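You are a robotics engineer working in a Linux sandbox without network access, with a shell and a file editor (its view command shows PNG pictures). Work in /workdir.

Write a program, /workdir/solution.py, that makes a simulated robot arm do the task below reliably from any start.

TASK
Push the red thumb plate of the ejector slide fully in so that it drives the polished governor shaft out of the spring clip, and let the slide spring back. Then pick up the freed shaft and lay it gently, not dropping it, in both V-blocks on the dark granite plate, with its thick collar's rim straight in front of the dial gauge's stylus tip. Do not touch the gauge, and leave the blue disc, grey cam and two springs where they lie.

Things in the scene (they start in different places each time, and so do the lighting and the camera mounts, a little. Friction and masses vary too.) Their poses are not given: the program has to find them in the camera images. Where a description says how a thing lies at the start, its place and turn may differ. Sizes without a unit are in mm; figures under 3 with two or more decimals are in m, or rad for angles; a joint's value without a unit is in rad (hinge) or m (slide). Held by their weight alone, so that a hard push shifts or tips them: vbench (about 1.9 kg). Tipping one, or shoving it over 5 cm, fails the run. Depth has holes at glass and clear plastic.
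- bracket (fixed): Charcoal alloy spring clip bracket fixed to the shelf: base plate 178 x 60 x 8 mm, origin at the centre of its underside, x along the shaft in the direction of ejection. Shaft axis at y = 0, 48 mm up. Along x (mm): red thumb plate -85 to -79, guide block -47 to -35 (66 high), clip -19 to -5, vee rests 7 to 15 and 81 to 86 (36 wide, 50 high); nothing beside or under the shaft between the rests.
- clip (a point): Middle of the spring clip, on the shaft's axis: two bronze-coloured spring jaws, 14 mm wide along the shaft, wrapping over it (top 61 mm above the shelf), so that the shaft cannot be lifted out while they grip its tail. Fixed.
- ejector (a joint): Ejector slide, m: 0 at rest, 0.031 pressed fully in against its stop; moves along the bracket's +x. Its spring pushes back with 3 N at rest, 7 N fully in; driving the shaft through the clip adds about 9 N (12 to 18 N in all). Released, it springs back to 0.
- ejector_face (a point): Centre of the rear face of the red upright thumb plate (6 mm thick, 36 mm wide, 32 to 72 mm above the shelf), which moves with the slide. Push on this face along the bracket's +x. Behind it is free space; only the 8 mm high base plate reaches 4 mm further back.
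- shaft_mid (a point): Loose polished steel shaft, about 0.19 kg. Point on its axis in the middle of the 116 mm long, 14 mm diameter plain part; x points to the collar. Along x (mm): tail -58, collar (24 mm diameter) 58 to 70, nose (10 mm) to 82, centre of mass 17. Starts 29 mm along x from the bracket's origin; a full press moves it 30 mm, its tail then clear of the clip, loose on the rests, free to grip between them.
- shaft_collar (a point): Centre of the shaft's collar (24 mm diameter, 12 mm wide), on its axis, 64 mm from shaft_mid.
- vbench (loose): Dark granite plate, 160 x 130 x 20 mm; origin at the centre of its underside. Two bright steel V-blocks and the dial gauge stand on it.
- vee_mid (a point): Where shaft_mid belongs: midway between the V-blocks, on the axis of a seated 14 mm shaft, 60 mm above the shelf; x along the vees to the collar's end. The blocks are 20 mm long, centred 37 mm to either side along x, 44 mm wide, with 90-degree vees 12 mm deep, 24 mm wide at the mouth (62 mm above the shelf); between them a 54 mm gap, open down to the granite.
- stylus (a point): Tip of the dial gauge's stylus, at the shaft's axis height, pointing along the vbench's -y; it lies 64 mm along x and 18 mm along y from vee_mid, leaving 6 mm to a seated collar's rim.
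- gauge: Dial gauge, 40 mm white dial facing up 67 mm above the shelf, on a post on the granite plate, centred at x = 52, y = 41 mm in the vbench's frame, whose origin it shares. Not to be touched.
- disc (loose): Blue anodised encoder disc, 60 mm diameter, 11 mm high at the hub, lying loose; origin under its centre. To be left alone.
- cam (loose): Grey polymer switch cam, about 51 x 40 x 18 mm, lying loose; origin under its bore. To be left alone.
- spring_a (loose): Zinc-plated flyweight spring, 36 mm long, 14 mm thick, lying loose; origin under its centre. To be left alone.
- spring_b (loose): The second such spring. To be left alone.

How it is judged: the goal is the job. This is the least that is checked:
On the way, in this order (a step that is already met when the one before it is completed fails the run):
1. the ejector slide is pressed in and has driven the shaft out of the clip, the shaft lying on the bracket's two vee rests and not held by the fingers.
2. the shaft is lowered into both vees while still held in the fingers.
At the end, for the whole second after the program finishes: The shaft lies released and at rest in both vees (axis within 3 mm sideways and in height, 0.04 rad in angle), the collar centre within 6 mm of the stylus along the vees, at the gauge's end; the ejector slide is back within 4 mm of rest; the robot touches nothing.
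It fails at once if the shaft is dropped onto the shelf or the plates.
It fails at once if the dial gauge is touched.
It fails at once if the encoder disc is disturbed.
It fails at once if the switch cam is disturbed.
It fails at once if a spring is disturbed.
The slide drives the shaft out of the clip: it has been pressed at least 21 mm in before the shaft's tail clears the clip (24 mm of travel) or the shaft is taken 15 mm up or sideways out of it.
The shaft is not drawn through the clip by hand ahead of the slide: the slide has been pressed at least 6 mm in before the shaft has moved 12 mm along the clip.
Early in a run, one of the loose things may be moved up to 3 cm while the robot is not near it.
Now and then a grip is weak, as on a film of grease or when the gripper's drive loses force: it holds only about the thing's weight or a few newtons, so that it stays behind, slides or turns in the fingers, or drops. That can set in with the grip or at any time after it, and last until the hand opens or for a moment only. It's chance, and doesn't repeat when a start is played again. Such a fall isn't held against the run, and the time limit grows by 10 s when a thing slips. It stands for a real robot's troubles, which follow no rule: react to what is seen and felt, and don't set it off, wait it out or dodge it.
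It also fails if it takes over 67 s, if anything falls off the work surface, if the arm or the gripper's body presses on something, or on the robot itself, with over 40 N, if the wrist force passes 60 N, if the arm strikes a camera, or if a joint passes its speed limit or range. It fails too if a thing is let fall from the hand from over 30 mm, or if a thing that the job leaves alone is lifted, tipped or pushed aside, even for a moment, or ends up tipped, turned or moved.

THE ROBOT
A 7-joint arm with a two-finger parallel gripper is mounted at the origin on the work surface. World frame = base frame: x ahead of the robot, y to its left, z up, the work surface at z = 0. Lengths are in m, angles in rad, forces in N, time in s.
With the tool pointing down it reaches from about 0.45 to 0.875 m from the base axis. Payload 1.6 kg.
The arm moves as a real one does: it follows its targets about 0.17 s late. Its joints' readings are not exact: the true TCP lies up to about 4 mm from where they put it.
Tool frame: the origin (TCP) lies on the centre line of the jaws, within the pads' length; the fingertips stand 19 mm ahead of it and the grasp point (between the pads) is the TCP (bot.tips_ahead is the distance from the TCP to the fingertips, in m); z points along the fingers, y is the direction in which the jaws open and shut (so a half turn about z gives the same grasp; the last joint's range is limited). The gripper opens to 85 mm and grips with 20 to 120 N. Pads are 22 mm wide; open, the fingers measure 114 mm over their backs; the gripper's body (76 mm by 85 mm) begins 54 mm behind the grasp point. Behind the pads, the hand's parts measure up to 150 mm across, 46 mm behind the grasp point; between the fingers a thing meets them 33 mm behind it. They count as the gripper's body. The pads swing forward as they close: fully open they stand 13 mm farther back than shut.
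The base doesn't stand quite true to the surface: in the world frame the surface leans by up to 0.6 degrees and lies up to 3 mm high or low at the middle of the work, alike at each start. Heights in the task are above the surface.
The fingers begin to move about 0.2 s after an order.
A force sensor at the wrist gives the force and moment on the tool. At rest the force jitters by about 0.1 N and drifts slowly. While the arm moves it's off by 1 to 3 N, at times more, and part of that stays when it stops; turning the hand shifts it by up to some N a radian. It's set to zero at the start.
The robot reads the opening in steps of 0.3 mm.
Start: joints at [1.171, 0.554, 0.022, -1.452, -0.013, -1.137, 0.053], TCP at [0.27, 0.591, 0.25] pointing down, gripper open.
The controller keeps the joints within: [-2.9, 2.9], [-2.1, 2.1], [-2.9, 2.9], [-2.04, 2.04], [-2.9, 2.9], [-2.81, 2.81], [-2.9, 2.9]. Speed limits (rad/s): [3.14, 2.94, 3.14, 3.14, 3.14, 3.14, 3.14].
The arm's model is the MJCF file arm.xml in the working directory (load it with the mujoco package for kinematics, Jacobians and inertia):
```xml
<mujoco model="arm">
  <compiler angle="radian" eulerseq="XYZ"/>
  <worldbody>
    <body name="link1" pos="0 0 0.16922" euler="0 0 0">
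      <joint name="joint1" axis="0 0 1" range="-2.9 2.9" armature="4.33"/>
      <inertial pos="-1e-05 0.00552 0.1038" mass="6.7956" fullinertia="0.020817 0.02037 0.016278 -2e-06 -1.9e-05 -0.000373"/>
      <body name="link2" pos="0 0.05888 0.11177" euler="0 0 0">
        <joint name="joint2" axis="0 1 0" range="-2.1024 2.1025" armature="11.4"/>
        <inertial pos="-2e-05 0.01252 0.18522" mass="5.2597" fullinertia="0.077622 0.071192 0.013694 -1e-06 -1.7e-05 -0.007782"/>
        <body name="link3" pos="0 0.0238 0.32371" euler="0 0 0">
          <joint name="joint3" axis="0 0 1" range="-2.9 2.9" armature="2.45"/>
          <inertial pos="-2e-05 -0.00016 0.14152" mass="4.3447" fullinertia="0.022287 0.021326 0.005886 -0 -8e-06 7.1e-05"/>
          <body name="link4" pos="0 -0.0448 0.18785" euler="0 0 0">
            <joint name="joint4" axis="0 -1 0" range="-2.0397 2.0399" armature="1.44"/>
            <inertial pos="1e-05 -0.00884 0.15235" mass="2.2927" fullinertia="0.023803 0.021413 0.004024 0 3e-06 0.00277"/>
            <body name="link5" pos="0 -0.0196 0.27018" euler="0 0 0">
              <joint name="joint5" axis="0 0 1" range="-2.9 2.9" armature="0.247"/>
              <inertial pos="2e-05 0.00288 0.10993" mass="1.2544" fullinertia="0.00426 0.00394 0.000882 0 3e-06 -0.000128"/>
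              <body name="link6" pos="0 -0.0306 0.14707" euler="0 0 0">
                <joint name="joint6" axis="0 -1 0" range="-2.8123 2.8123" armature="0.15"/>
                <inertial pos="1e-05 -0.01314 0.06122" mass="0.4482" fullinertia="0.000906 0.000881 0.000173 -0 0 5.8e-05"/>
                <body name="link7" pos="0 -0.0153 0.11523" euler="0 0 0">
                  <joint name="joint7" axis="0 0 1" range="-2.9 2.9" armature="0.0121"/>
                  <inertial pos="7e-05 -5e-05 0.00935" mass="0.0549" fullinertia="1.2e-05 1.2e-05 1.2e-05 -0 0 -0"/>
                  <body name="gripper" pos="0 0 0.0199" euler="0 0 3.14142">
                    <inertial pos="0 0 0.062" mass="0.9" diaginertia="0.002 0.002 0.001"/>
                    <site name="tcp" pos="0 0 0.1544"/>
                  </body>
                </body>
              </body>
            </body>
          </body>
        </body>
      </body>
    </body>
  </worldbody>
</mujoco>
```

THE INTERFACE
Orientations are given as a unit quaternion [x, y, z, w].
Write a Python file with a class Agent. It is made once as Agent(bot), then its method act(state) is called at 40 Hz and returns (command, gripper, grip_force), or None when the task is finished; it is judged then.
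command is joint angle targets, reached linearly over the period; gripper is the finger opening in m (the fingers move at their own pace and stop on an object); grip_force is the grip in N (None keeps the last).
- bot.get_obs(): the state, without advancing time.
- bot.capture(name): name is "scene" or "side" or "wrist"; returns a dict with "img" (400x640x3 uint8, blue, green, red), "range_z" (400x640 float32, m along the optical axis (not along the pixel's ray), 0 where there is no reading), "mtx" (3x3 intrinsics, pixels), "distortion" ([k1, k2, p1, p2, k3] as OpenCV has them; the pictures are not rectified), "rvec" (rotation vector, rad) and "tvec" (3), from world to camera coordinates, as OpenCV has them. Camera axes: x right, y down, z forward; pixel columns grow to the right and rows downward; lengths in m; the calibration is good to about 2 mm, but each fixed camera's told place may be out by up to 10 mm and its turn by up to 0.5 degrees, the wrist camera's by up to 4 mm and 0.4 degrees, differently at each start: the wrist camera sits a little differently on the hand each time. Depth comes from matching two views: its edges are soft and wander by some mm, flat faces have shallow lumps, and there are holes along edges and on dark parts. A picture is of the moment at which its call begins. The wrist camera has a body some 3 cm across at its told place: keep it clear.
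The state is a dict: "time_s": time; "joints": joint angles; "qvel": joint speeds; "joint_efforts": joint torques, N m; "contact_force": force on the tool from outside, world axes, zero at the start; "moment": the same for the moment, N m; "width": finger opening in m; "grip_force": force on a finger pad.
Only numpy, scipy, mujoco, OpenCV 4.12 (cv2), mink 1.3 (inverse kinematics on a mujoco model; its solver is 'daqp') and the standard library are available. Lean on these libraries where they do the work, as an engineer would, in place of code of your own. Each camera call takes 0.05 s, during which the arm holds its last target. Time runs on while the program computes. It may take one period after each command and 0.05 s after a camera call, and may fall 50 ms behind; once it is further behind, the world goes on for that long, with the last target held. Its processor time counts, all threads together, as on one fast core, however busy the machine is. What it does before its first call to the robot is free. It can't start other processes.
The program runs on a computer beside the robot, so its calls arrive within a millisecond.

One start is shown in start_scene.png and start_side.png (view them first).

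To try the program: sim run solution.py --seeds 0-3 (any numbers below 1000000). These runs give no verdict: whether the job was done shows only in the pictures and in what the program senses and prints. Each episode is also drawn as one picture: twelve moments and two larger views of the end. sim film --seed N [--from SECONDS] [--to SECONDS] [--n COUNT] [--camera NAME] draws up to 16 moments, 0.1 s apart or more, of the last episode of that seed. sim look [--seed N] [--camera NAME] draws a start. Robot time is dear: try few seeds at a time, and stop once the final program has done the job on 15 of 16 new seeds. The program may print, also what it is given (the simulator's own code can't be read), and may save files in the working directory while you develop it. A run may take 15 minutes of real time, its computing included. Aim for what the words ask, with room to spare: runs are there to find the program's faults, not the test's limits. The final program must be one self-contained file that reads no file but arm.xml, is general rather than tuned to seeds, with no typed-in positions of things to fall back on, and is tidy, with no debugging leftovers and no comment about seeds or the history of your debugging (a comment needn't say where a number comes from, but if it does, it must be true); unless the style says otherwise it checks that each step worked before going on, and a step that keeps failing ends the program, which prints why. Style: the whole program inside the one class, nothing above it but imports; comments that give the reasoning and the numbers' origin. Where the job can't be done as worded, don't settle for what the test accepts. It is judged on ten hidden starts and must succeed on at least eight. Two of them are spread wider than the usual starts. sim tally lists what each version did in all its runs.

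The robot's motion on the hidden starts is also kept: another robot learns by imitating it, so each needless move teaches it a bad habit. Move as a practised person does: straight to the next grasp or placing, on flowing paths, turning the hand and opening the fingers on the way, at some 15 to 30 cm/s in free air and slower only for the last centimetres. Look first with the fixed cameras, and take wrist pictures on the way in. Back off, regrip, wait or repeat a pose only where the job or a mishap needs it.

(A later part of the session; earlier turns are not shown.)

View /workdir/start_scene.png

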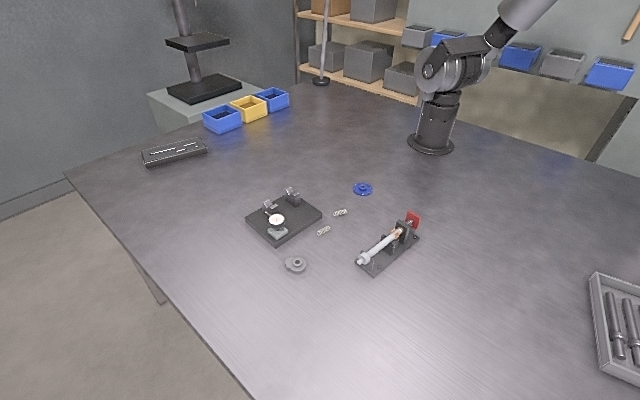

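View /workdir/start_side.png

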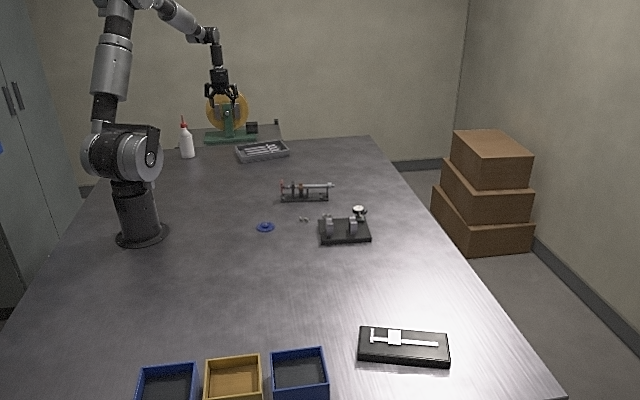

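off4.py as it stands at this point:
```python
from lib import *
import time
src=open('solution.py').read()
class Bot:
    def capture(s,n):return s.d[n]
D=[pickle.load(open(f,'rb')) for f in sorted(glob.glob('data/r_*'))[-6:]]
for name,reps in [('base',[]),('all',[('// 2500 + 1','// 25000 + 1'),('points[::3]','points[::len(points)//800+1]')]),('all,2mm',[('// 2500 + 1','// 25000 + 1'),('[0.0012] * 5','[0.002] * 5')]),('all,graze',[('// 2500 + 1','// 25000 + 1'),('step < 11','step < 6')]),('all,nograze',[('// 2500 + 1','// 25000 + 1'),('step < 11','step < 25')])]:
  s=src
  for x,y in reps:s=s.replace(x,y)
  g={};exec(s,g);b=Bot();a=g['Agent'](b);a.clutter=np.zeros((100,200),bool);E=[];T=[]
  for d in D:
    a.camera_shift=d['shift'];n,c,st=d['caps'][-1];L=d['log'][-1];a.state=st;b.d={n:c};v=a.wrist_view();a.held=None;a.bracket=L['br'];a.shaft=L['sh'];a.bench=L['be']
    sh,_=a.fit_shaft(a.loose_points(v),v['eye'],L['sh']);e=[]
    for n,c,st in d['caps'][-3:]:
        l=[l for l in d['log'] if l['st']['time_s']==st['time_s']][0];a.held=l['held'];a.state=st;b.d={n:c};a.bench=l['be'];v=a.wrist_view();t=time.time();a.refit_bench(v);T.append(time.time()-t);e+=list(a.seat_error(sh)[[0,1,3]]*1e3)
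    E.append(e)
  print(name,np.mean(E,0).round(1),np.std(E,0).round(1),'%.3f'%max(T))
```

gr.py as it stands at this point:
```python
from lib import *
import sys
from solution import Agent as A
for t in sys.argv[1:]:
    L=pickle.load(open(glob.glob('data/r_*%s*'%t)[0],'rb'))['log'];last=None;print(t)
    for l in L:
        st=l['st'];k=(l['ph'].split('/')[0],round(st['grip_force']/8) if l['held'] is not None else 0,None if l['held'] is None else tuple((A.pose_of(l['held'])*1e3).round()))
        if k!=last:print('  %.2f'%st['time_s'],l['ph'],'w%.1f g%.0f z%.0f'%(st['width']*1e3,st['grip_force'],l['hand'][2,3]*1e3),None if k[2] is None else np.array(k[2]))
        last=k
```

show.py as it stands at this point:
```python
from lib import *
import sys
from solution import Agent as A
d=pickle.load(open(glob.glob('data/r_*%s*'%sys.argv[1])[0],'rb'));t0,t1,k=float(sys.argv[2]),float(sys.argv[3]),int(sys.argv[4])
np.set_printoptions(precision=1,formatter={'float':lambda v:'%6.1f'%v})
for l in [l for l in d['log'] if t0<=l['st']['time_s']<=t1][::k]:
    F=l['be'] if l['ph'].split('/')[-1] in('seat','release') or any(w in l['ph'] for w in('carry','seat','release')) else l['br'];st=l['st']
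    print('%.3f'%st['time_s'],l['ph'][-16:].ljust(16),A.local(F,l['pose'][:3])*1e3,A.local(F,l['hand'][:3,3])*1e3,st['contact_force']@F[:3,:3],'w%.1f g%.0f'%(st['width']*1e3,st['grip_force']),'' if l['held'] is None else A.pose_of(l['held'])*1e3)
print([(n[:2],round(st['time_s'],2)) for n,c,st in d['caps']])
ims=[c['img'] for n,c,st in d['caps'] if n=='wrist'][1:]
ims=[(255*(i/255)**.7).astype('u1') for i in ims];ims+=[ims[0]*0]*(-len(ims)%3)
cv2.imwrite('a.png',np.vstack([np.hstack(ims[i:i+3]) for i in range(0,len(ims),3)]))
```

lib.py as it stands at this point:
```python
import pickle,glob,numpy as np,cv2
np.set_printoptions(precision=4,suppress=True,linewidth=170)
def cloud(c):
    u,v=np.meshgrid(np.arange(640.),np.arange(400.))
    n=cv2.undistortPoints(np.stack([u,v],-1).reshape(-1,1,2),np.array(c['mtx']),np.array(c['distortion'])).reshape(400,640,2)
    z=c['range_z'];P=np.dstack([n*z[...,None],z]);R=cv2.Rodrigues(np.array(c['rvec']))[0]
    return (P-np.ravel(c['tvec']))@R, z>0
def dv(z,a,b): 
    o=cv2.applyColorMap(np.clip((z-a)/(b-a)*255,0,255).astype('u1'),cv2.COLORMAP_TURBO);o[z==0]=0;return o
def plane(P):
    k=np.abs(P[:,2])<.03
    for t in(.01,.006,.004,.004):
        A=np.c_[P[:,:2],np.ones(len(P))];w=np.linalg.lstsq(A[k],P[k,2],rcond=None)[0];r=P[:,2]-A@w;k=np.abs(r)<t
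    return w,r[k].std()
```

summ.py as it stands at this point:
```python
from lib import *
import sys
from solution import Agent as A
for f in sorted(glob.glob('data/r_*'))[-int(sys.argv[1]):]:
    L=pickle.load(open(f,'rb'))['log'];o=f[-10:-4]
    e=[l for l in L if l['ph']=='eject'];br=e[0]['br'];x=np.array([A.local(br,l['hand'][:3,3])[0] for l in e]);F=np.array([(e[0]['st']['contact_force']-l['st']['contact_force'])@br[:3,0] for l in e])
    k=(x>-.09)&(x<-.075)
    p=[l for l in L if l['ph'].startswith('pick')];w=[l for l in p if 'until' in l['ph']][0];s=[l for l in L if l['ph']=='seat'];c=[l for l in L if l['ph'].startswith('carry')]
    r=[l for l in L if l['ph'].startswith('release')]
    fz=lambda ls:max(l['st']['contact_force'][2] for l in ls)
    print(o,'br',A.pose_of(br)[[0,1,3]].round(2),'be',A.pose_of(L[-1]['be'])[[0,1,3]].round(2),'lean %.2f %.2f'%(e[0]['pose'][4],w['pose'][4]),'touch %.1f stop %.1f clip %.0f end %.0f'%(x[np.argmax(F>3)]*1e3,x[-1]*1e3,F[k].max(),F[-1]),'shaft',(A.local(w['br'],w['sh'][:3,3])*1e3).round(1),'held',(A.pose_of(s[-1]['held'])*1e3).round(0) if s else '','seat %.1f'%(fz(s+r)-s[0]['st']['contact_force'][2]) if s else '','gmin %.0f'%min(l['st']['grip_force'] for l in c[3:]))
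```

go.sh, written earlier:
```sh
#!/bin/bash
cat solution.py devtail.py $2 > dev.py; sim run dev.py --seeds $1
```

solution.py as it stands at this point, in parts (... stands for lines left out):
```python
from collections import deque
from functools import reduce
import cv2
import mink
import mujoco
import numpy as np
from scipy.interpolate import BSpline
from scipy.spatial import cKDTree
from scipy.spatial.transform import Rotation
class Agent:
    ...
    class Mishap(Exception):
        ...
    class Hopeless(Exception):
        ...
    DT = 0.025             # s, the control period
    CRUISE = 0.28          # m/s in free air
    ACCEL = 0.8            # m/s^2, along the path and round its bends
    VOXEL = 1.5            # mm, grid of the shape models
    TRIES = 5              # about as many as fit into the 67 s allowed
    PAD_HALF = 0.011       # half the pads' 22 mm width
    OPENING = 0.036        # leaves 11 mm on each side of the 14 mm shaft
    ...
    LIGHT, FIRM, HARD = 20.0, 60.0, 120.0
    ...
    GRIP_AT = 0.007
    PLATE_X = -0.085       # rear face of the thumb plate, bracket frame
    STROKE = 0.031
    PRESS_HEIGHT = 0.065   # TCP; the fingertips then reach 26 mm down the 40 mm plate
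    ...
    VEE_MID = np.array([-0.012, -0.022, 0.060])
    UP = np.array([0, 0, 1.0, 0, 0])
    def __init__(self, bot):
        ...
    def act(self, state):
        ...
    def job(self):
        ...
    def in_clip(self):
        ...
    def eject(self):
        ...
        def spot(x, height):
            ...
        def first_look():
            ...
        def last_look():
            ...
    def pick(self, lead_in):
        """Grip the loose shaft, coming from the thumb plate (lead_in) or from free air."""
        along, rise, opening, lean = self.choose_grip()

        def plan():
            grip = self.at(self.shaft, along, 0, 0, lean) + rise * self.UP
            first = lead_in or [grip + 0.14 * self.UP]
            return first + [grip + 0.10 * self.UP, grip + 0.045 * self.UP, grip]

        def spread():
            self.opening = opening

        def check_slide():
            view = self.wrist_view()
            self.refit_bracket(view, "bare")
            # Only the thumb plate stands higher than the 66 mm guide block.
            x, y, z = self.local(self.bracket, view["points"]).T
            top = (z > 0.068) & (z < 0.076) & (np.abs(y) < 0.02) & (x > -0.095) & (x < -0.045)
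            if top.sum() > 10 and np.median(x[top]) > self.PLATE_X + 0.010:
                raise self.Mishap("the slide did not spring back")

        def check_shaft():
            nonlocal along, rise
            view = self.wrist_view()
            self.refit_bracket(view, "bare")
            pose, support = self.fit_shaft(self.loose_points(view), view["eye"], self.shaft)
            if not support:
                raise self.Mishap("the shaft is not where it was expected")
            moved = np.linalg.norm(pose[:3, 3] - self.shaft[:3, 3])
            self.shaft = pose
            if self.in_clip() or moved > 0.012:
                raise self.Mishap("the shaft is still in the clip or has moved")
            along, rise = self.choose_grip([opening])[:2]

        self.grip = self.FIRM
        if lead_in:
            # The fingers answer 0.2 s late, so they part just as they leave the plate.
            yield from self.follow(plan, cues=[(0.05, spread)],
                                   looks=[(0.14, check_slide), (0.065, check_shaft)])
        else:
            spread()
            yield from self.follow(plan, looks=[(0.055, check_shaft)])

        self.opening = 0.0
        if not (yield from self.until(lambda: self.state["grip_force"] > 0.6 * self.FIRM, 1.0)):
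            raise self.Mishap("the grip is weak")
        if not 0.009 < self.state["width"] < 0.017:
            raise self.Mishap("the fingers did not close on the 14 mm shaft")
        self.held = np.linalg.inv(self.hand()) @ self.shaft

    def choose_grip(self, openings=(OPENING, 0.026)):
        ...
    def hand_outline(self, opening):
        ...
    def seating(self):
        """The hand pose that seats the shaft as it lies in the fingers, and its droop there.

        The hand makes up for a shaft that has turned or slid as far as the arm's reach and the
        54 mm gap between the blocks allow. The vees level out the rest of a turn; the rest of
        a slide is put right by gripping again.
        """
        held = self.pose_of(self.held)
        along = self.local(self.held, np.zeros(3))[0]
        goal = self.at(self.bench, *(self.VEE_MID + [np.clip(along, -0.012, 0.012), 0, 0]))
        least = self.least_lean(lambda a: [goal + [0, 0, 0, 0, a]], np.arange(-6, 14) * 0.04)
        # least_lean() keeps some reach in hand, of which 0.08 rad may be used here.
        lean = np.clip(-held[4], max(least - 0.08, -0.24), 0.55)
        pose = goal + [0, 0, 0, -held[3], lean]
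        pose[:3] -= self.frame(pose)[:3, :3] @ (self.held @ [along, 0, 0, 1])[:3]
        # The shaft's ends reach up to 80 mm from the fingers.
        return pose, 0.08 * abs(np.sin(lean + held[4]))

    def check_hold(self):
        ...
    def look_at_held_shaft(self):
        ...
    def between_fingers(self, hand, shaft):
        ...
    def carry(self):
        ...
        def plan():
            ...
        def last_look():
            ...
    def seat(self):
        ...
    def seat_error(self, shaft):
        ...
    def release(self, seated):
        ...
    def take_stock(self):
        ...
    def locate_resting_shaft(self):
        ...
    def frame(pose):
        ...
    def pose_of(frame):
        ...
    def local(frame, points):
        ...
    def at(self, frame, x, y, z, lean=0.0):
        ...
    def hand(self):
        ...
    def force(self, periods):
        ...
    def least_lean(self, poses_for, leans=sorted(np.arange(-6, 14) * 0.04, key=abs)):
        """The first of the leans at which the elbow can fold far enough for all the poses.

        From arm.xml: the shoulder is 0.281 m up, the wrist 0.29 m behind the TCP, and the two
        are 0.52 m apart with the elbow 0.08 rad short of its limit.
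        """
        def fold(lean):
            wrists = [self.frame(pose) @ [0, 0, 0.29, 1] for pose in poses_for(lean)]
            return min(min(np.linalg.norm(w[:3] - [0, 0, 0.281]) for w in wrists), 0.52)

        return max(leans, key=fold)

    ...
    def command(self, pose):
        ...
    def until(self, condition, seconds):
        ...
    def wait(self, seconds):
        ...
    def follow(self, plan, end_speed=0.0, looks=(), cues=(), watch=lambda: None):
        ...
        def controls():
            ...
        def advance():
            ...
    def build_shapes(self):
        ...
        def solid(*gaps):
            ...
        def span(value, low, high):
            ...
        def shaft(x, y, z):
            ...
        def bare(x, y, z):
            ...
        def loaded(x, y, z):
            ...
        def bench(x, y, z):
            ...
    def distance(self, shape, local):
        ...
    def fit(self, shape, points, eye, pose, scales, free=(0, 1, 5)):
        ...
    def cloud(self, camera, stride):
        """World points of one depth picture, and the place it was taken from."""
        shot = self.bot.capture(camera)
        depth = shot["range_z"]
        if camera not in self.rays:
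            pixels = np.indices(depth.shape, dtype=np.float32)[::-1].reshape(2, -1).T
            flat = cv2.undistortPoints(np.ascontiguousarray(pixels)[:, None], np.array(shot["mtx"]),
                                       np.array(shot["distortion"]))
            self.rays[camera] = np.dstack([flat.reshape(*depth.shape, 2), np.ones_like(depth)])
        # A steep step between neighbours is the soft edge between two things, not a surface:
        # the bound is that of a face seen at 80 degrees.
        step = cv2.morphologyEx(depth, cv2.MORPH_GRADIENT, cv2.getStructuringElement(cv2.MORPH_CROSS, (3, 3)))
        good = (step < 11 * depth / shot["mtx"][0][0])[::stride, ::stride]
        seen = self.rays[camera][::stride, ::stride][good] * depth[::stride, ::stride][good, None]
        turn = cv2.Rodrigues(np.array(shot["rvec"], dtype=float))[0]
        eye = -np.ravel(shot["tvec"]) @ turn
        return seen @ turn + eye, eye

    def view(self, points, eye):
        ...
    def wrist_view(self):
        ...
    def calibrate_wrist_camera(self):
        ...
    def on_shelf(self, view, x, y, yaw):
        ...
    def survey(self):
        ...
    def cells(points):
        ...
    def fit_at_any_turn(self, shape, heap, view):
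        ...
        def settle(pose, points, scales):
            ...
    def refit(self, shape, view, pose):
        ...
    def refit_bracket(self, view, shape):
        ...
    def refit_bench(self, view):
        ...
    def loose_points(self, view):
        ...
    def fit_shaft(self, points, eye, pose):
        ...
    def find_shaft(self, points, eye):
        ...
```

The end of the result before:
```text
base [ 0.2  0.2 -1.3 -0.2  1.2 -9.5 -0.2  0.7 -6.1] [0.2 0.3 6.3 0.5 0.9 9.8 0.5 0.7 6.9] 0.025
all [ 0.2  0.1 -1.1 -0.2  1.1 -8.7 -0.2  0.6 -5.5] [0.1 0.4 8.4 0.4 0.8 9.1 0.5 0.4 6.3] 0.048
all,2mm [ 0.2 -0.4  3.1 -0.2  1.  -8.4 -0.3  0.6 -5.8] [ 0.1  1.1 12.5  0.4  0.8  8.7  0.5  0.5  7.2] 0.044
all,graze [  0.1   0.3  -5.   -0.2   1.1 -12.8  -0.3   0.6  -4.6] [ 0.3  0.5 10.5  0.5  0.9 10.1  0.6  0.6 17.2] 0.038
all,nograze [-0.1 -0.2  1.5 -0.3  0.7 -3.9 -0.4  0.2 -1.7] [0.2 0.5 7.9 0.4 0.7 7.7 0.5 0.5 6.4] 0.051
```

```bash
cd /workdir; python3 - <<'E'
import re
s=open('off4.py').read()
i=s.index("[('base'");j=s.index(":\n  s=src")
s=s[:i]+"[('g%d'%k,[('step < 11','step < %d'%k),('// 2500 + 1','// 5000 + 1')]) for k in (11,16,22,30,50)]"+s[j:]
open('off4.py','w').write(s)
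E
python3 off4.py
```

```text
g11 [ 0.2 -0.4  2.8 -0.2  0.9 -6.  -0.2  0.5 -5. ] [ 0.2  1.3 14.6  0.4  1.1 11.5  0.5  0.4  6.8] 0.031
g16 [-0.  -0.1 -0.1 -0.3  0.8 -5.1 -0.4  0.3 -1.6] [ 0.1  0.6  9.2  0.5  1.  10.6  0.5  0.5  6.6] 0.031
g22 [-0.1 -0.2  1.2 -0.3  0.9 -5.4 -0.4  0.2 -1.3] [0.2 0.5 8.3 0.4 0.7 8.5 0.5 0.6 6.4] 0.035
g30 [-0.1 -0.2  1.7 -0.3  0.7 -3.5 -0.5  0.3 -1.7] [0.2 0.5 7.7 0.4 0.8 8.  0.5 0.5 6.2] 0.032
g50 [-0.1 -0.2  1.6 -0.3  0.8 -4.7 -0.4  0.2 -1.2] [0.2 0.5 7.8 0.4 0.8 7.6 0.5 0.6 6.6] 0.033
```

```bash
cd /workdir; sed -i 's/step < 11 \*/step < 16 */; s/seen at 80 degrees/seen at 83 degrees/; s|// 2500 + 1|// 4000 + 1|; s|points\[::3\]|points[::4]|' solution.py
cat > inj.py <<'E'

Logged=Agent
class Agent(Logged):
    MODE=__MODE__
    t0=None;over=False
    def act(s,st):
        r=Logged.act(s,st)
        if r is None or s.over:return r
        if s.t0 is None and s.held is not None:s.t0=st['time_s']
        if s.t0 is None:return r
        if s.opening>.02:s.over=True;return r
        t=st['time_s']-s.t0;a,b,w=s.MODE
        return (r[0],w,r[2]) if a<=t<b else r
E
cat > goi.sh <<'E'
#!/bin/bash
cat solution.py devtail.py > dev$1.py; sed "s/__MODE__/$2/" inj.py >> dev$1.py; sim run dev$1.py --seeds $1
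E
chmod +x goi.sh; ./goi.sh 10 "(0.9,1.3,0.018)"; ./goi.sh 11 "(0.0,0.6,0.016)"; ./goi.sh 12 "(0.6,9,0.0136)"
```

```text
seed 10: ran (21.68 s, 0.13 s of it while the program computed)
  peaks (forces smoothed over 0.04 s; joint_speed as a share of its limit): {'wrist_N': 19.25, 'joint_speed': 0.42}
  printed:
    At 8.4 s: the shaft is not seen in the fingers
    At 15.2 s: the shaft was not laid properly in the vees
    Done: the collar is +0.7 mm from the stylus along the vees, the axis +0.6 mm sideways and -0.1 mm high.
    log 15179422496 t 20.3
seed 10 drawn, picture: /workdir/pics/film_19_10.png
1 run
seed 11: ran (15.52 s, 0.1 s of it while the program computed)
  peaks (forces smoothed over 0.04 s; joint_speed as a share of its limit): {'wrist_N': 15.94, 'joint_speed': 0.2}
  printed:
    At 7.8 s: the shaft is not seen in the fingers
    Done: the collar is +0.1 mm from the stylus along the vees, the axis +0.1 mm sideways and +0.1 mm high.
    log 15233095304 t 14.2
seed 11 drawn, picture: /workdir/pics/film_20_11.png
1 run
seed 12: ran (14.6 s, 0.12 s of it while the program computed)
  peaks (forces smoothed over 0.04 s; joint_speed as a share of its limit): {'wrist_N': 19.35, 'joint_speed': 0.17}
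  printed:
    Done: the collar is +0.2 mm from the stylus along the vees, the axis -0.6 mm sideways and -0.3 mm high.
    log 15277424626 t 13.2
seed 12 drawn, picture: /workdir/pics/film_21_12.png
1 run
```

```bash
cd /workdir; python3 gr.py 422496 095304 424626; python3 show.py 422496 13.8 15.3 2
```

View /workdir/a.png

```text
422496
  0.00 eject/follow w85.5 g0 z250 None
  4.43 pick/follow w-0.0 g7 z62 None
  6.93 carry/follow w12.3 g60 z45 [-7.  0. -1.  0.  1.]
  6.96 carry/follow w12.0 g58 z45 [-7.  0. -1.  0.  1.]
  8.06 carry/follow w14.6 g0 z143 [-7.  0. -1.  0.  1.]
  8.38 take_stock/follow w18.0 g0 z144 [-7.  0. -1.  0.  1.]
  8.61 take_stock/until w0.3 g0 z143 None
  9.46 pick/follow w36.0 g0 z142 None
  11.33 carry/follow w12.0 g51 z19 [ 32.   0. -14.  -0.   2.]
  11.36 carry/follow w11.7 g63 z19 [ 32.   0. -14.  -0.   2.]
  11.46 carry/follow w11.4 g59 z19 [ 32.   0. -14.  -0.   2.]
  12.31 carry/follow w11.4 g58 z157 [ 31.   1. -14.  -7.  14.]
  12.71 carry/follow w11.4 g58 z166 [ 30.   1. -14.  -6.  15.]
  13.11 carry/follow w11.4 g59 z133 [ 31.   1. -14.  -7.  13.]
  13.53 seat w11.4 g59 z79 [ 31.   1. -14.  -7.  13.]
  14.13 release/until w11.4 g59 z71 None
  15.21 take_stock/follow w36.0 g0 z137 None
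  15.73 pick/follow w36.0 g0 z140 None
  17.63 carry/follow w12.3 g60 z58 [ 6.  1. -1. -0.  1.]
  17.66 carry/follow w12.0 g58 z58 [ 6.  1. -1. -0.  1.]
  18.18 carry/follow w12.0 g58 z94 [ 6.  1. -0. -6. 10.]
  18.63 seat w12.0 g58 z64 [ 6.  1. -0. -6. 10.]
  19.26 release/until w12.0 g59 z58 None
  20.33  w36.0 g0 z124 None
095304
  0.00 eject/follow w85.5 g0 z250 None
  4.35 pick/follow w0.0 g6 z62 None
  6.80 carry/follow w12.0 g56 z51 [  -5.   -1.   -8.    0. -399.]
  7.03 carry/follow w14.3 g0 z53 [  -5.   -1.   -8.    0. -399.]
  7.78 take_stock/until w0.0 g0 z150 None
  8.57 pick/follow w36.0 g0 z151 None
  10.57 carry/follow w12.3 g61 z46 [  -6.   -1.   -4.   -0. -439.]
  10.60 carry/follow w12.3 g58 z46 [  -6.   -1.   -4.   -0. -439.]
  11.25 carry/follow w12.3 g58 z124 [  -6.    1.   -3.   -6. -434.]
  11.65 carry/follow w12.3 g58 z146 [  -6.    1.   -3.   -9. -433.]
  12.05 carry/follow w12.3 g58 z120 [  -6.    0.   -3.   -6. -436.]
  12.47 seat w12.3 g58 z66 [  -6.    0.   -3.   -6. -436.]
  13.10 release/until w12.3 g59 z57 None
  14.18  w36.0 g0 z123 None
424626
  0.00 eject/follow w85.5 g0 z250 None
  6.08 pick/follow w0.0 g7 z67 None
  8.53 carry/follow w12.0 g56 z51 [-5.  0. -1. -0.  1.]
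  9.38 carry/follow w13.2 g16 z129 [-5.  0. -1. -0.  1.]
  9.40 carry/follow w13.4 g8 z130 [-5.  0. -1. -0.  1.]
  10.30 carry/follow w13.7 g7 z139 [-8.  1. -1. -7.  9.]
  10.70 carry/follow w13.7 g7 z143 [-8.  1. -1. -5.  9.]
  11.07 carry/follow w13.7 g7 z122 [-8.  1. -1. -9.  9.]
  11.50 seat w13.7 g7 z70 [-8.  1. -1. -9.  9.]
  12.20 release/until w13.7 g7 z62 None
  13.25  w36.0 g0 z128 None
13.808 seat             [ -24.0  -22.9   74.9] [ -23.5  -23.0   76.8] [   0.5    0.4   -1.9] w11.4 g59 [  30.9    0.7  -14.3   -7.4   13.2]
13.858 seat             [ -24.0  -22.9   74.6] [ -23.6  -23.0   76.5] [   0.6    0.4   -2.0] w11.4 g59 [  30.9    0.7  -14.3   -7.4   13.2]
13.908 seat             [ -24.0  -22.9   74.3] [ -23.6  -23.0   76.1] [   1.1    0.5   -1.5] w11.4 g59 [  30.9    0.7  -14.3   -7.4   13.2]
13.958 seat             [ -24.0  -22.9   74.0] [ -23.7  -23.0   75.6] [   0.7    0.6   -1.9] w11.4 g59 [  30.9    0.7  -14.3   -7.4   13.2]
14.008 seat             [ -24.0  -22.9   73.7] [ -23.9  -23.0   75.2] [   0.7    1.1   -1.1] w11.4 g59 [  30.9    0.7  -14.3   -7.4   13.2]
14.058 seat             [ -24.0  -22.9   73.4] [ -24.0  -22.9   74.8] [   0.7    2.1    0.3] w11.4 g59 [  30.9    0.7  -14.3   -7.4   13.2]
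14.108 seat             [ -24.0  -22.9   73.9] [ -24.1  -22.7   74.5] [   0.9    3.0    2.3] w11.4 g59 [  30.9    0.7  -14.3   -7.4   13.2]
14.208 release/until    [ -24.6  -25.1   73.7] [ -24.6  -24.9   74.0] [   0.6    3.2    3.4] w11.4 g59 
14.258 release/until    [ -24.6  -25.1   73.7] [ -24.6  -24.9   73.9] [   0.2    3.4    3.7] w11.4 g59 
14.308 release/until    [ -24.6  -25.1   73.7] [ -24.6  -24.9   73.9] [   0.3    3.3    3.7] w11.4 g59 
14.358 release/until    [ -24.6  -25.1   73.7] [ -24.6  -24.9   73.9] [   0.3    3.3    3.6] w11.4 g59 
14.408 release/until    [ -24.6  -25.1   73.7] [ -24.5  -25.0   73.9] [   0.2    2.3   -0.0] w14.0 g3 
14.458 release/follow   [ -24.5  -25.1   75.2] [ -24.2  -25.4   73.8] [   0.7    0.6   -0.4] w21.2 g0 
14.508 release/follow   [ -24.5  -25.1   78.7] [ -24.2  -25.4   73.7] [   0.5    0.9   -0.2] w28.6 g0 
14.558 release/follow   [ -24.5  -25.1   84.2] [ -24.2  -25.4   73.7] [   0.7    0.7   -0.1] w35.2 g0 
14.608 release/follow   [ -24.5  -25.1   91.7] [ -24.7  -25.0   74.1] [   0.8    0.6   -1.2] w36.0 g0 
14.658 release/follow   [ -24.4  -25.1  100.9] [ -25.5  -24.2   75.9] [   0.5    1.0   -1.2] w36.0 g0 
14.708 release/follow   [ -24.4  -25.1  109.4] [ -25.8  -23.8   80.0] [   0.4    1.2   -1.5] w36.0 g0 
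14.758 release/follow   [ -24.4  -25.1  116.9] [ -25.6  -23.9   86.4] [   0.8    0.7   -1.2] w36.0 g0 
14.808 release/follow   [ -24.3  -25.1  123.5] [ -25.1  -24.3   94.5] [   0.1    1.4   -1.9] w36.0 g0 
14.858 release/follow   [ -24.3  -25.1  129.1] [ -24.6  -24.9  103.3] [   1.3    0.7   -0.5] w36.0 g0 
14.908 release/follow   [ -24.3  -25.1  133.7] [ -24.1  -25.4  111.9] [   0.9    0.8   -0.8] w36.0 g0 
14.958 release/follow   [ -24.3  -25.1  137.5] [ -23.9  -25.6  119.5] [   1.1    0.8    0.2] w36.0 g0 
15.008 release/follow   [ -24.3  -25.1  140.2] [ -23.8  -25.7  125.9] [   0.7    0.3    0.1] w36.0 g0 
15.058 release/follow   [ -24.2  -25.1  142.1] [ -23.8  -25.7  131.0] [   0.9    1.0    0.8] w36.0 g0 
15.108 release/follow   [ -24.2  -25.1  143.2] [ -23.9  -25.6  135.1] [   1.3    0.5    0.1] w36.0 g0 
15.158 release/follow   [ -24.2  -25.1  143.6] [ -24.0  -25.5  138.1] [   1.1    0.6   -0.0] w36.0 g0 
15.208 ake_stock/follow [  60.8 -390.4  144.7] [  61.1 -390.6  141.2] [  -0.1    1.1    0.2] w36.0 g0 
[('wr', 0.0), ('sc', 0.0), ('wr', 2.16), ('wr', 2.66), ('wr', 5.56), ('wr', 5.93), ('wr', 8.16), ('wr', 8.61), ('wr', 9.21), ('wr', 9.46), ('wr', 10.38), ('wr', 12.31), ('wr', 12.71), ('wr', 13.11), ('wr', 14.13), ('wr', 15.21), ('wr', 15.48), ('wr', 15.73), ('wr', 16.68), ('wr', 18.18), ('wr', 19.26), ('wr', 20.33)]
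```

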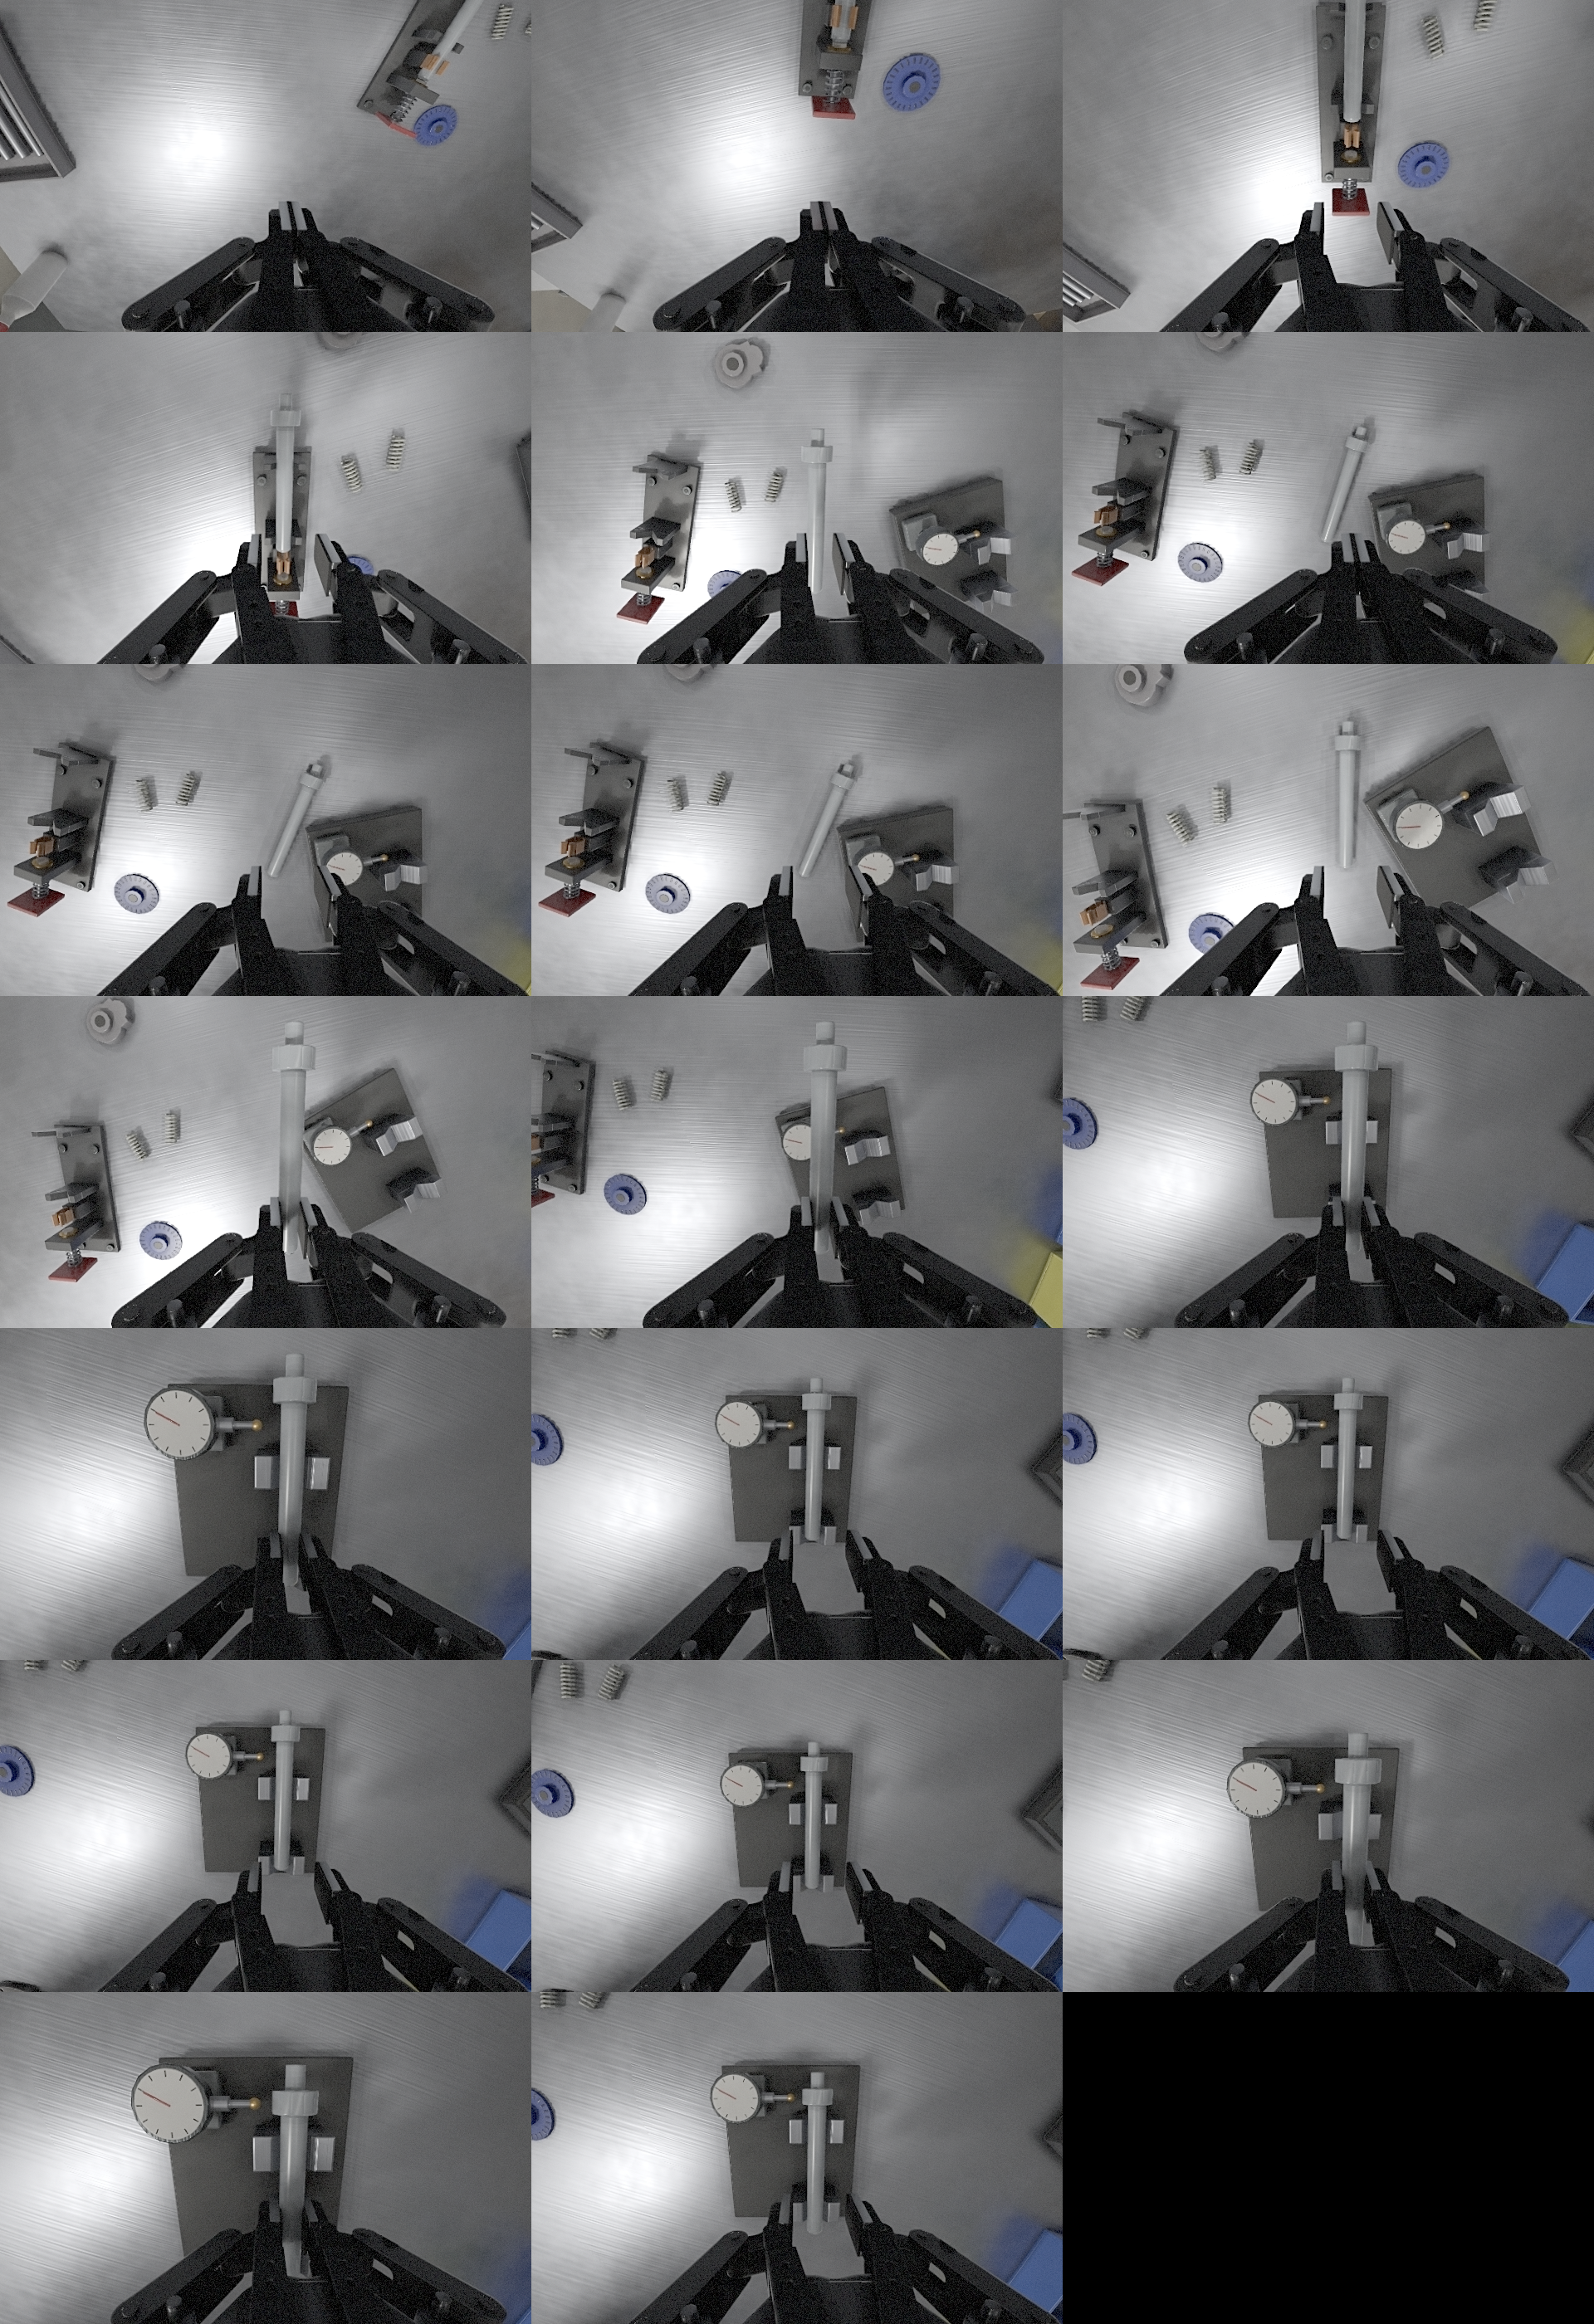

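```bash
cd /workdir; python3 - <<'E'
import mujoco,numpy as np
m=mujoco.MjModel.from_xml_path('arm.xml');d=mujoco.MjData(m)
for q4 in (1.9,1.93,1.96,1.98,2.01,2.04):
    d.qpos[:]=[0,.5,0,-q4,0,-.8,0];mujoco.mj_kinematics(m,d);w=d.site_xpos[0]-.29*d.site_xmat[0].reshape(3,3)[:,2];print(q4,np.linalg.norm(w-[0,0,.281]))
from lib import *
for f in sorted(glob.glob('data/r_*'))[-9:]:
    L=pickle.load(open(f,'rb'))['log'];print(f,{p:round(min(l['q'][3] for l in L if l['ph'].startswith(p)),2) for p in('eject','pick','carry','seat')},L[-1]['be'][:2,3],max(l['pose'][4] for l in L if l['ph']=='seat'))
E
```

```text
1.9 0.5465360354129787
1.93 0.5353993989915168
1.96 0.5241545977588732
1.98 0.516599616707534
2.01 0.5051820120550468
2.04 0.49366538390390285
data/r_14971622834.pkl {'eject': np.float64(-1.92), 'pick': np.float64(-1.9), 'carry': np.float64(-1.83), 'seat': np.float64(-1.83)} [ 0.5664 -0.083 ] 0.024559840604516818
data/r_14971647820.pkl {'eject': np.float64(-1.99), 'pick': np.float64(-1.97), 'carry': np.float64(-2.0), 'seat': np.float64(-2.0)} [0.5138 0.1445] -0.04650466574218471
data/r_14971663156.pkl {'eject': np.float64(-1.93), 'pick': np.float64(-1.91), 'carry': np.float64(-1.74), 'seat': np.float64(-1.74)} [ 0.5526 -0.2992] -0.11053000261360121
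data/r_14971663228.pkl {'eject': np.float64(-1.96), 'pick': np.float64(-1.93), 'carry': np.float64(-1.65), 'seat': np.float64(-1.65)} [0.619  0.2027] -0.014605956288553483
data/r_15003747763.pkl {'eject': np.float64(-1.89), 'pick': np.float64(-1.87), 'carry': np.float64(-1.82), 'seat': np.float64(-1.82)} [ 0.5621 -0.1296] -0.013550559189771862
data/r_15004062967.pkl {'eject': np.float64(-1.94), 'pick': np.float64(-1.91), 'carry': np.float64(-1.9), 'seat': np.float64(-1.9)} [0.5385 0.1543] -0.05218566178678374
data/r_15179422496.pkl {'eject': np.float64(-1.94), 'pick': np.float64(-1.93), 'carry': np.float64(-1.93), 'seat': np.float64(-1.81)} [ 0.5054 -0.2769] -0.014887712709754392
data/r_15233095304.pkl {'eject': np.float64(-1.92), 'pick': np.float64(-1.9), 'carry': np.float64(-1.86), 'seat': np.float64(-1.86)} [ 0.4448 -0.0526] 0.4298537235359284
data/r_15277424626.pkl {'eject': np.float64(-1.94), 'pick': np.float64(-1.92), 'carry': np.float64(-1.74), 'seat': np.float64(-1.74)} [0.5719 0.2484] -0.014174084681349215
```

```bash
cd /workdir; sed -i 's/elbow 0.08 rad short/elbow 0.07 rad short/; s/of which 0.08 rad may/of which 0.04 rad may/; s/least - 0.08/least - 0.04/; s/0.6 \* self.FIRM, 1.0/0.6 * self.FIRM, 0.7/' solution.py; ./go.sh 20-31 | grep -v drawn; python3 summ.py 12
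```

```text
seed 20: ran (13.88 s, 0.06 s of it while the program computed)
  peaks (forces smoothed over 0.04 s; joint_speed as a share of its limit): {'wrist_N': 22.72, 'joint_speed': 0.31}
  printed:
    Done: the collar is +0.1 mm from the stylus along the vees, the axis +0.3 mm sideways and -0.1 mm high.
    log 15351113665 t 12.5
seed 21: ran (12.06 s, 0.13 s of it while the program computed)
  peaks (forces smoothed over 0.04 s; joint_speed as a share of its limit): {'wrist_N': 25.35, 'joint_speed': 0.29}
  printed:
    Done: the collar is +0.7 mm from the stylus along the vees, the axis -0.3 mm sideways and +0.2 mm high.
    log 15350894132 t 10.7
seed 22: ran (13.83 s, 0.23 s of it while the program computed)
  peaks (forces smoothed over 0.04 s; joint_speed as a share of its limit): {'wrist_N': 15.45, 'joint_speed': 0.16}
  printed:
    Done: the collar is +0.5 mm from the stylus along the vees, the axis +0.5 mm sideways and -0.1 mm high.
    log 15351307932 t 12.5
seed 23: ran (12.3 s, 0.12 s of it while the program computed)
  peaks (forces smoothed over 0.04 s; joint_speed as a share of its limit): {'wrist_N': 16.09, 'joint_speed': 0.18}
  printed:
    Done: the collar is -0.3 mm from the stylus along the vees, the axis +0.1 mm sideways and -0.2 mm high.
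    log 15351348365 t 10.9
seed 24: ran (13.03 s, 0.18 s of it while the program computed)
  peaks (forces smoothed over 0.04 s; joint_speed as a share of its limit): {'wrist_N': 15.68, 'joint_speed': 0.26}
  printed:
    Done: the collar is +0.3 mm from the stylus along the vees, the axis -0.1 mm sideways and +0.1 mm high.
    log 15377802732 t 11.7
seed 25: ran (12.55 s, 0.1 s of it while the program computed)
  peaks (forces smoothed over 0.04 s; joint_speed as a share of its limit): {'wrist_N': 20.17, 'joint_speed': 0.27}
  printed:
    Done: the collar is +0.2 mm from the stylus along the vees, the axis +0.1 mm sideways and -0.1 mm high.
    log 15378944555 t 11.2
seed 26: ran (12.59 s, 0.14 s of it while the program computed)
  peaks (forces smoothed over 0.04 s; joint_speed as a share of its limit): {'wrist_N': 16.15, 'joint_speed': 0.17}
  printed:
    Done: the collar is -0.5 mm from the stylus along the vees, the axis -0.6 mm sideways and -0.1 mm high.
    log 15381272899 t 11.2
seed 27: ran (14.32 s, 0.12 s of it while the program computed)
  peaks (forces smoothed over 0.04 s; joint_speed as a share of its limit): {'wrist_N': 17.49, 'joint_speed': 0.17}
  printed:
    Done: the collar is +0.8 mm from the stylus along the vees, the axis -0.5 mm sideways and +0.2 mm high.
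    log 15381453748 t 13.0
seed 28: ran (12.3 s, 0.1 s of it while the program computed)
  peaks (forces smoothed over 0.04 s; joint_speed as a share of its limit): {'wrist_N': 19.19, 'joint_speed': 0.31}
  printed:
    Done: the collar is +0.4 mm from the stylus along the vees, the axis +0.3 mm sideways and -0.3 mm high.
    log 15407930778 t 10.9
seed 29: ran (12.7 s, 0.17 s of it while the program computed)
  peaks (forces smoothed over 0.04 s; joint_speed as a share of its limit): {'wrist_N': 24.54, 'joint_speed': 0.21}
  printed:
    Done: the collar is +0.5 mm from the stylus along the vees, the axis -0.7 mm sideways and +0.0 mm high.
    log 15410506038 t 11.3
seed 30: ran (11.81 s, 0.11 s of it while the program computed)
  peaks (forces smoothed over 0.04 s; joint_speed as a share of its limit): {'wrist_N': 15.46, 'joint_speed': 0.17}
  printed:
    Done: the collar is +0.4 mm from the stylus along the vees, the axis -0.1 mm sideways and +0.1 mm high.
    log 15416489350 t 10.5
seed 31: ran (14.23 s, 0.16 s of it while the program computed)
  peaks (forces smoothed over 0.04 s; joint_speed as a share of its limit): {'wrist_N': 15.69, 'joint_speed': 0.21}
  printed:
    Done: the collar is +0.3 mm from the stylus along the vees, the axis +0.6 mm sideways and -0.1 mm high.
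    log 15418262305 t 12.9
12 run
894132 br [ 0.59  0.17 -0.33] be [ 0.51 -0.16 -0.36] lean -0.01 0.20 touch -95.1 stop -65.3 clip 9 end 13 shaft [59.9  0.8 48.3] held [  -8.    0.   -2.   -2. -193.] seat 12.2 gmin 58
113665 br [ 0.6  -0.19  0.02] be [0.46 0.23 0.43] lean 0.04 0.16 touch -94.5 stop -64.1 clip 8 end 12 shaft [58.2 -0.4 48. ] held [  -6.    1.   -2.   -5. -154.] seat 11.4 gmin 58
307932 br [ 0.46 -0.25  0.11] be [0.6  0.04 0.3 ] lean 0.47 -0.00 touch -99.6 stop -69.5 clip 9 end 13 shaft [58.4  0.6 47.9] held [-7.  0. -1.  3.  6.] seat 9.9 gmin 58
348365 br [ 0.51  0.12 -0.32] be [ 0.64 -0.21 -0.27] lean 0.44 0.00 touch -98.3 stop -67.8 clip 10 end 13 shaft [57.6  0.7 47.9] held [-7.  0. -1. -3.  4.] seat 8.7 gmin 58
802732 br [ 0.52 -0.15 -0.  ] be [ 0.46  0.07 -0.38] lean 0.35 0.35 touch -98.7 stop -68.3 clip 9 end 11 shaft [59.2  0.1 48. ] held [  -5.    1.   -8.   -6. -354.] seat 11.1 gmin 58
944555 br [ 0.59  0.04 -0.11] be [ 0.47 -0.23  0.25] lean 0.19 0.19 touch -96.8 stop -66.2 clip 9 end 13 shaft [58.8  0.4 47.9] held [  -7.    1.   -2.   -4. -191.] seat 9.9 gmin 58
272899 br [0.48 0.2  0.15] be [ 0.55 -0.28 -0.32] lean 0.44 -0.00 touch -99.4 stop -68.4 clip 9 end 12 shaft [58.2 -0.3 48. ] held [ -7.   1.  -1. -10.   9.] seat 8.0 gmin 58
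453748 br [ 0.52 -0.27 -0.15] be [ 0.62  0.25 -0.28] lean 0.19 -0.01 touch -97.0 stop -66.4 clip 9 end 11 shaft [58.8  0.4 48.2] held [-7.  0. -0. -3. 10.] seat 8.2 gmin 58
930778 br [ 0.55  0.14 -0.38] be [ 0.4  -0.16  0.4 ] lean 0.19 0.47 touch -96.3 stop -66.4 clip 9 end 12 shaft [58.5 -0.4 47.8] held [  -6.    0.   -5.    5. -478.] seat 6.5 gmin 58
506038 br [ 0.53  0.31 -0.19] be [ 0.5  -0.32 -0.13] lean -0.01 -0.00 touch -95.8 stop -64.9 clip 9 end 14 shaft [58.4  1.1 48. ] held [-7.  1. -0. -3.  7.] seat 7.7 gmin 58
489350 br [0.49 0.13 0.05] be [ 0.52 -0.05 -0.36] lean 0.47 0.23 touch -100.3 stop -69.9 clip 9 end 12 shaft [59.2 -0.1 48.1] held [  -8.    1.   -3.   -9. -239.] seat 10.8 gmin 58
262305 br [ 0.46 -0.25 -0.03] be [ 0.63  0.21 -0.3 ] lean 0.39 -0.00 touch -99.1 stop -68.1 clip 10 end 13 shaft [58.4  0.1 47.9] held [ -7.   1.  -0. -14.  12.] seat 8.4 gmin 58
```

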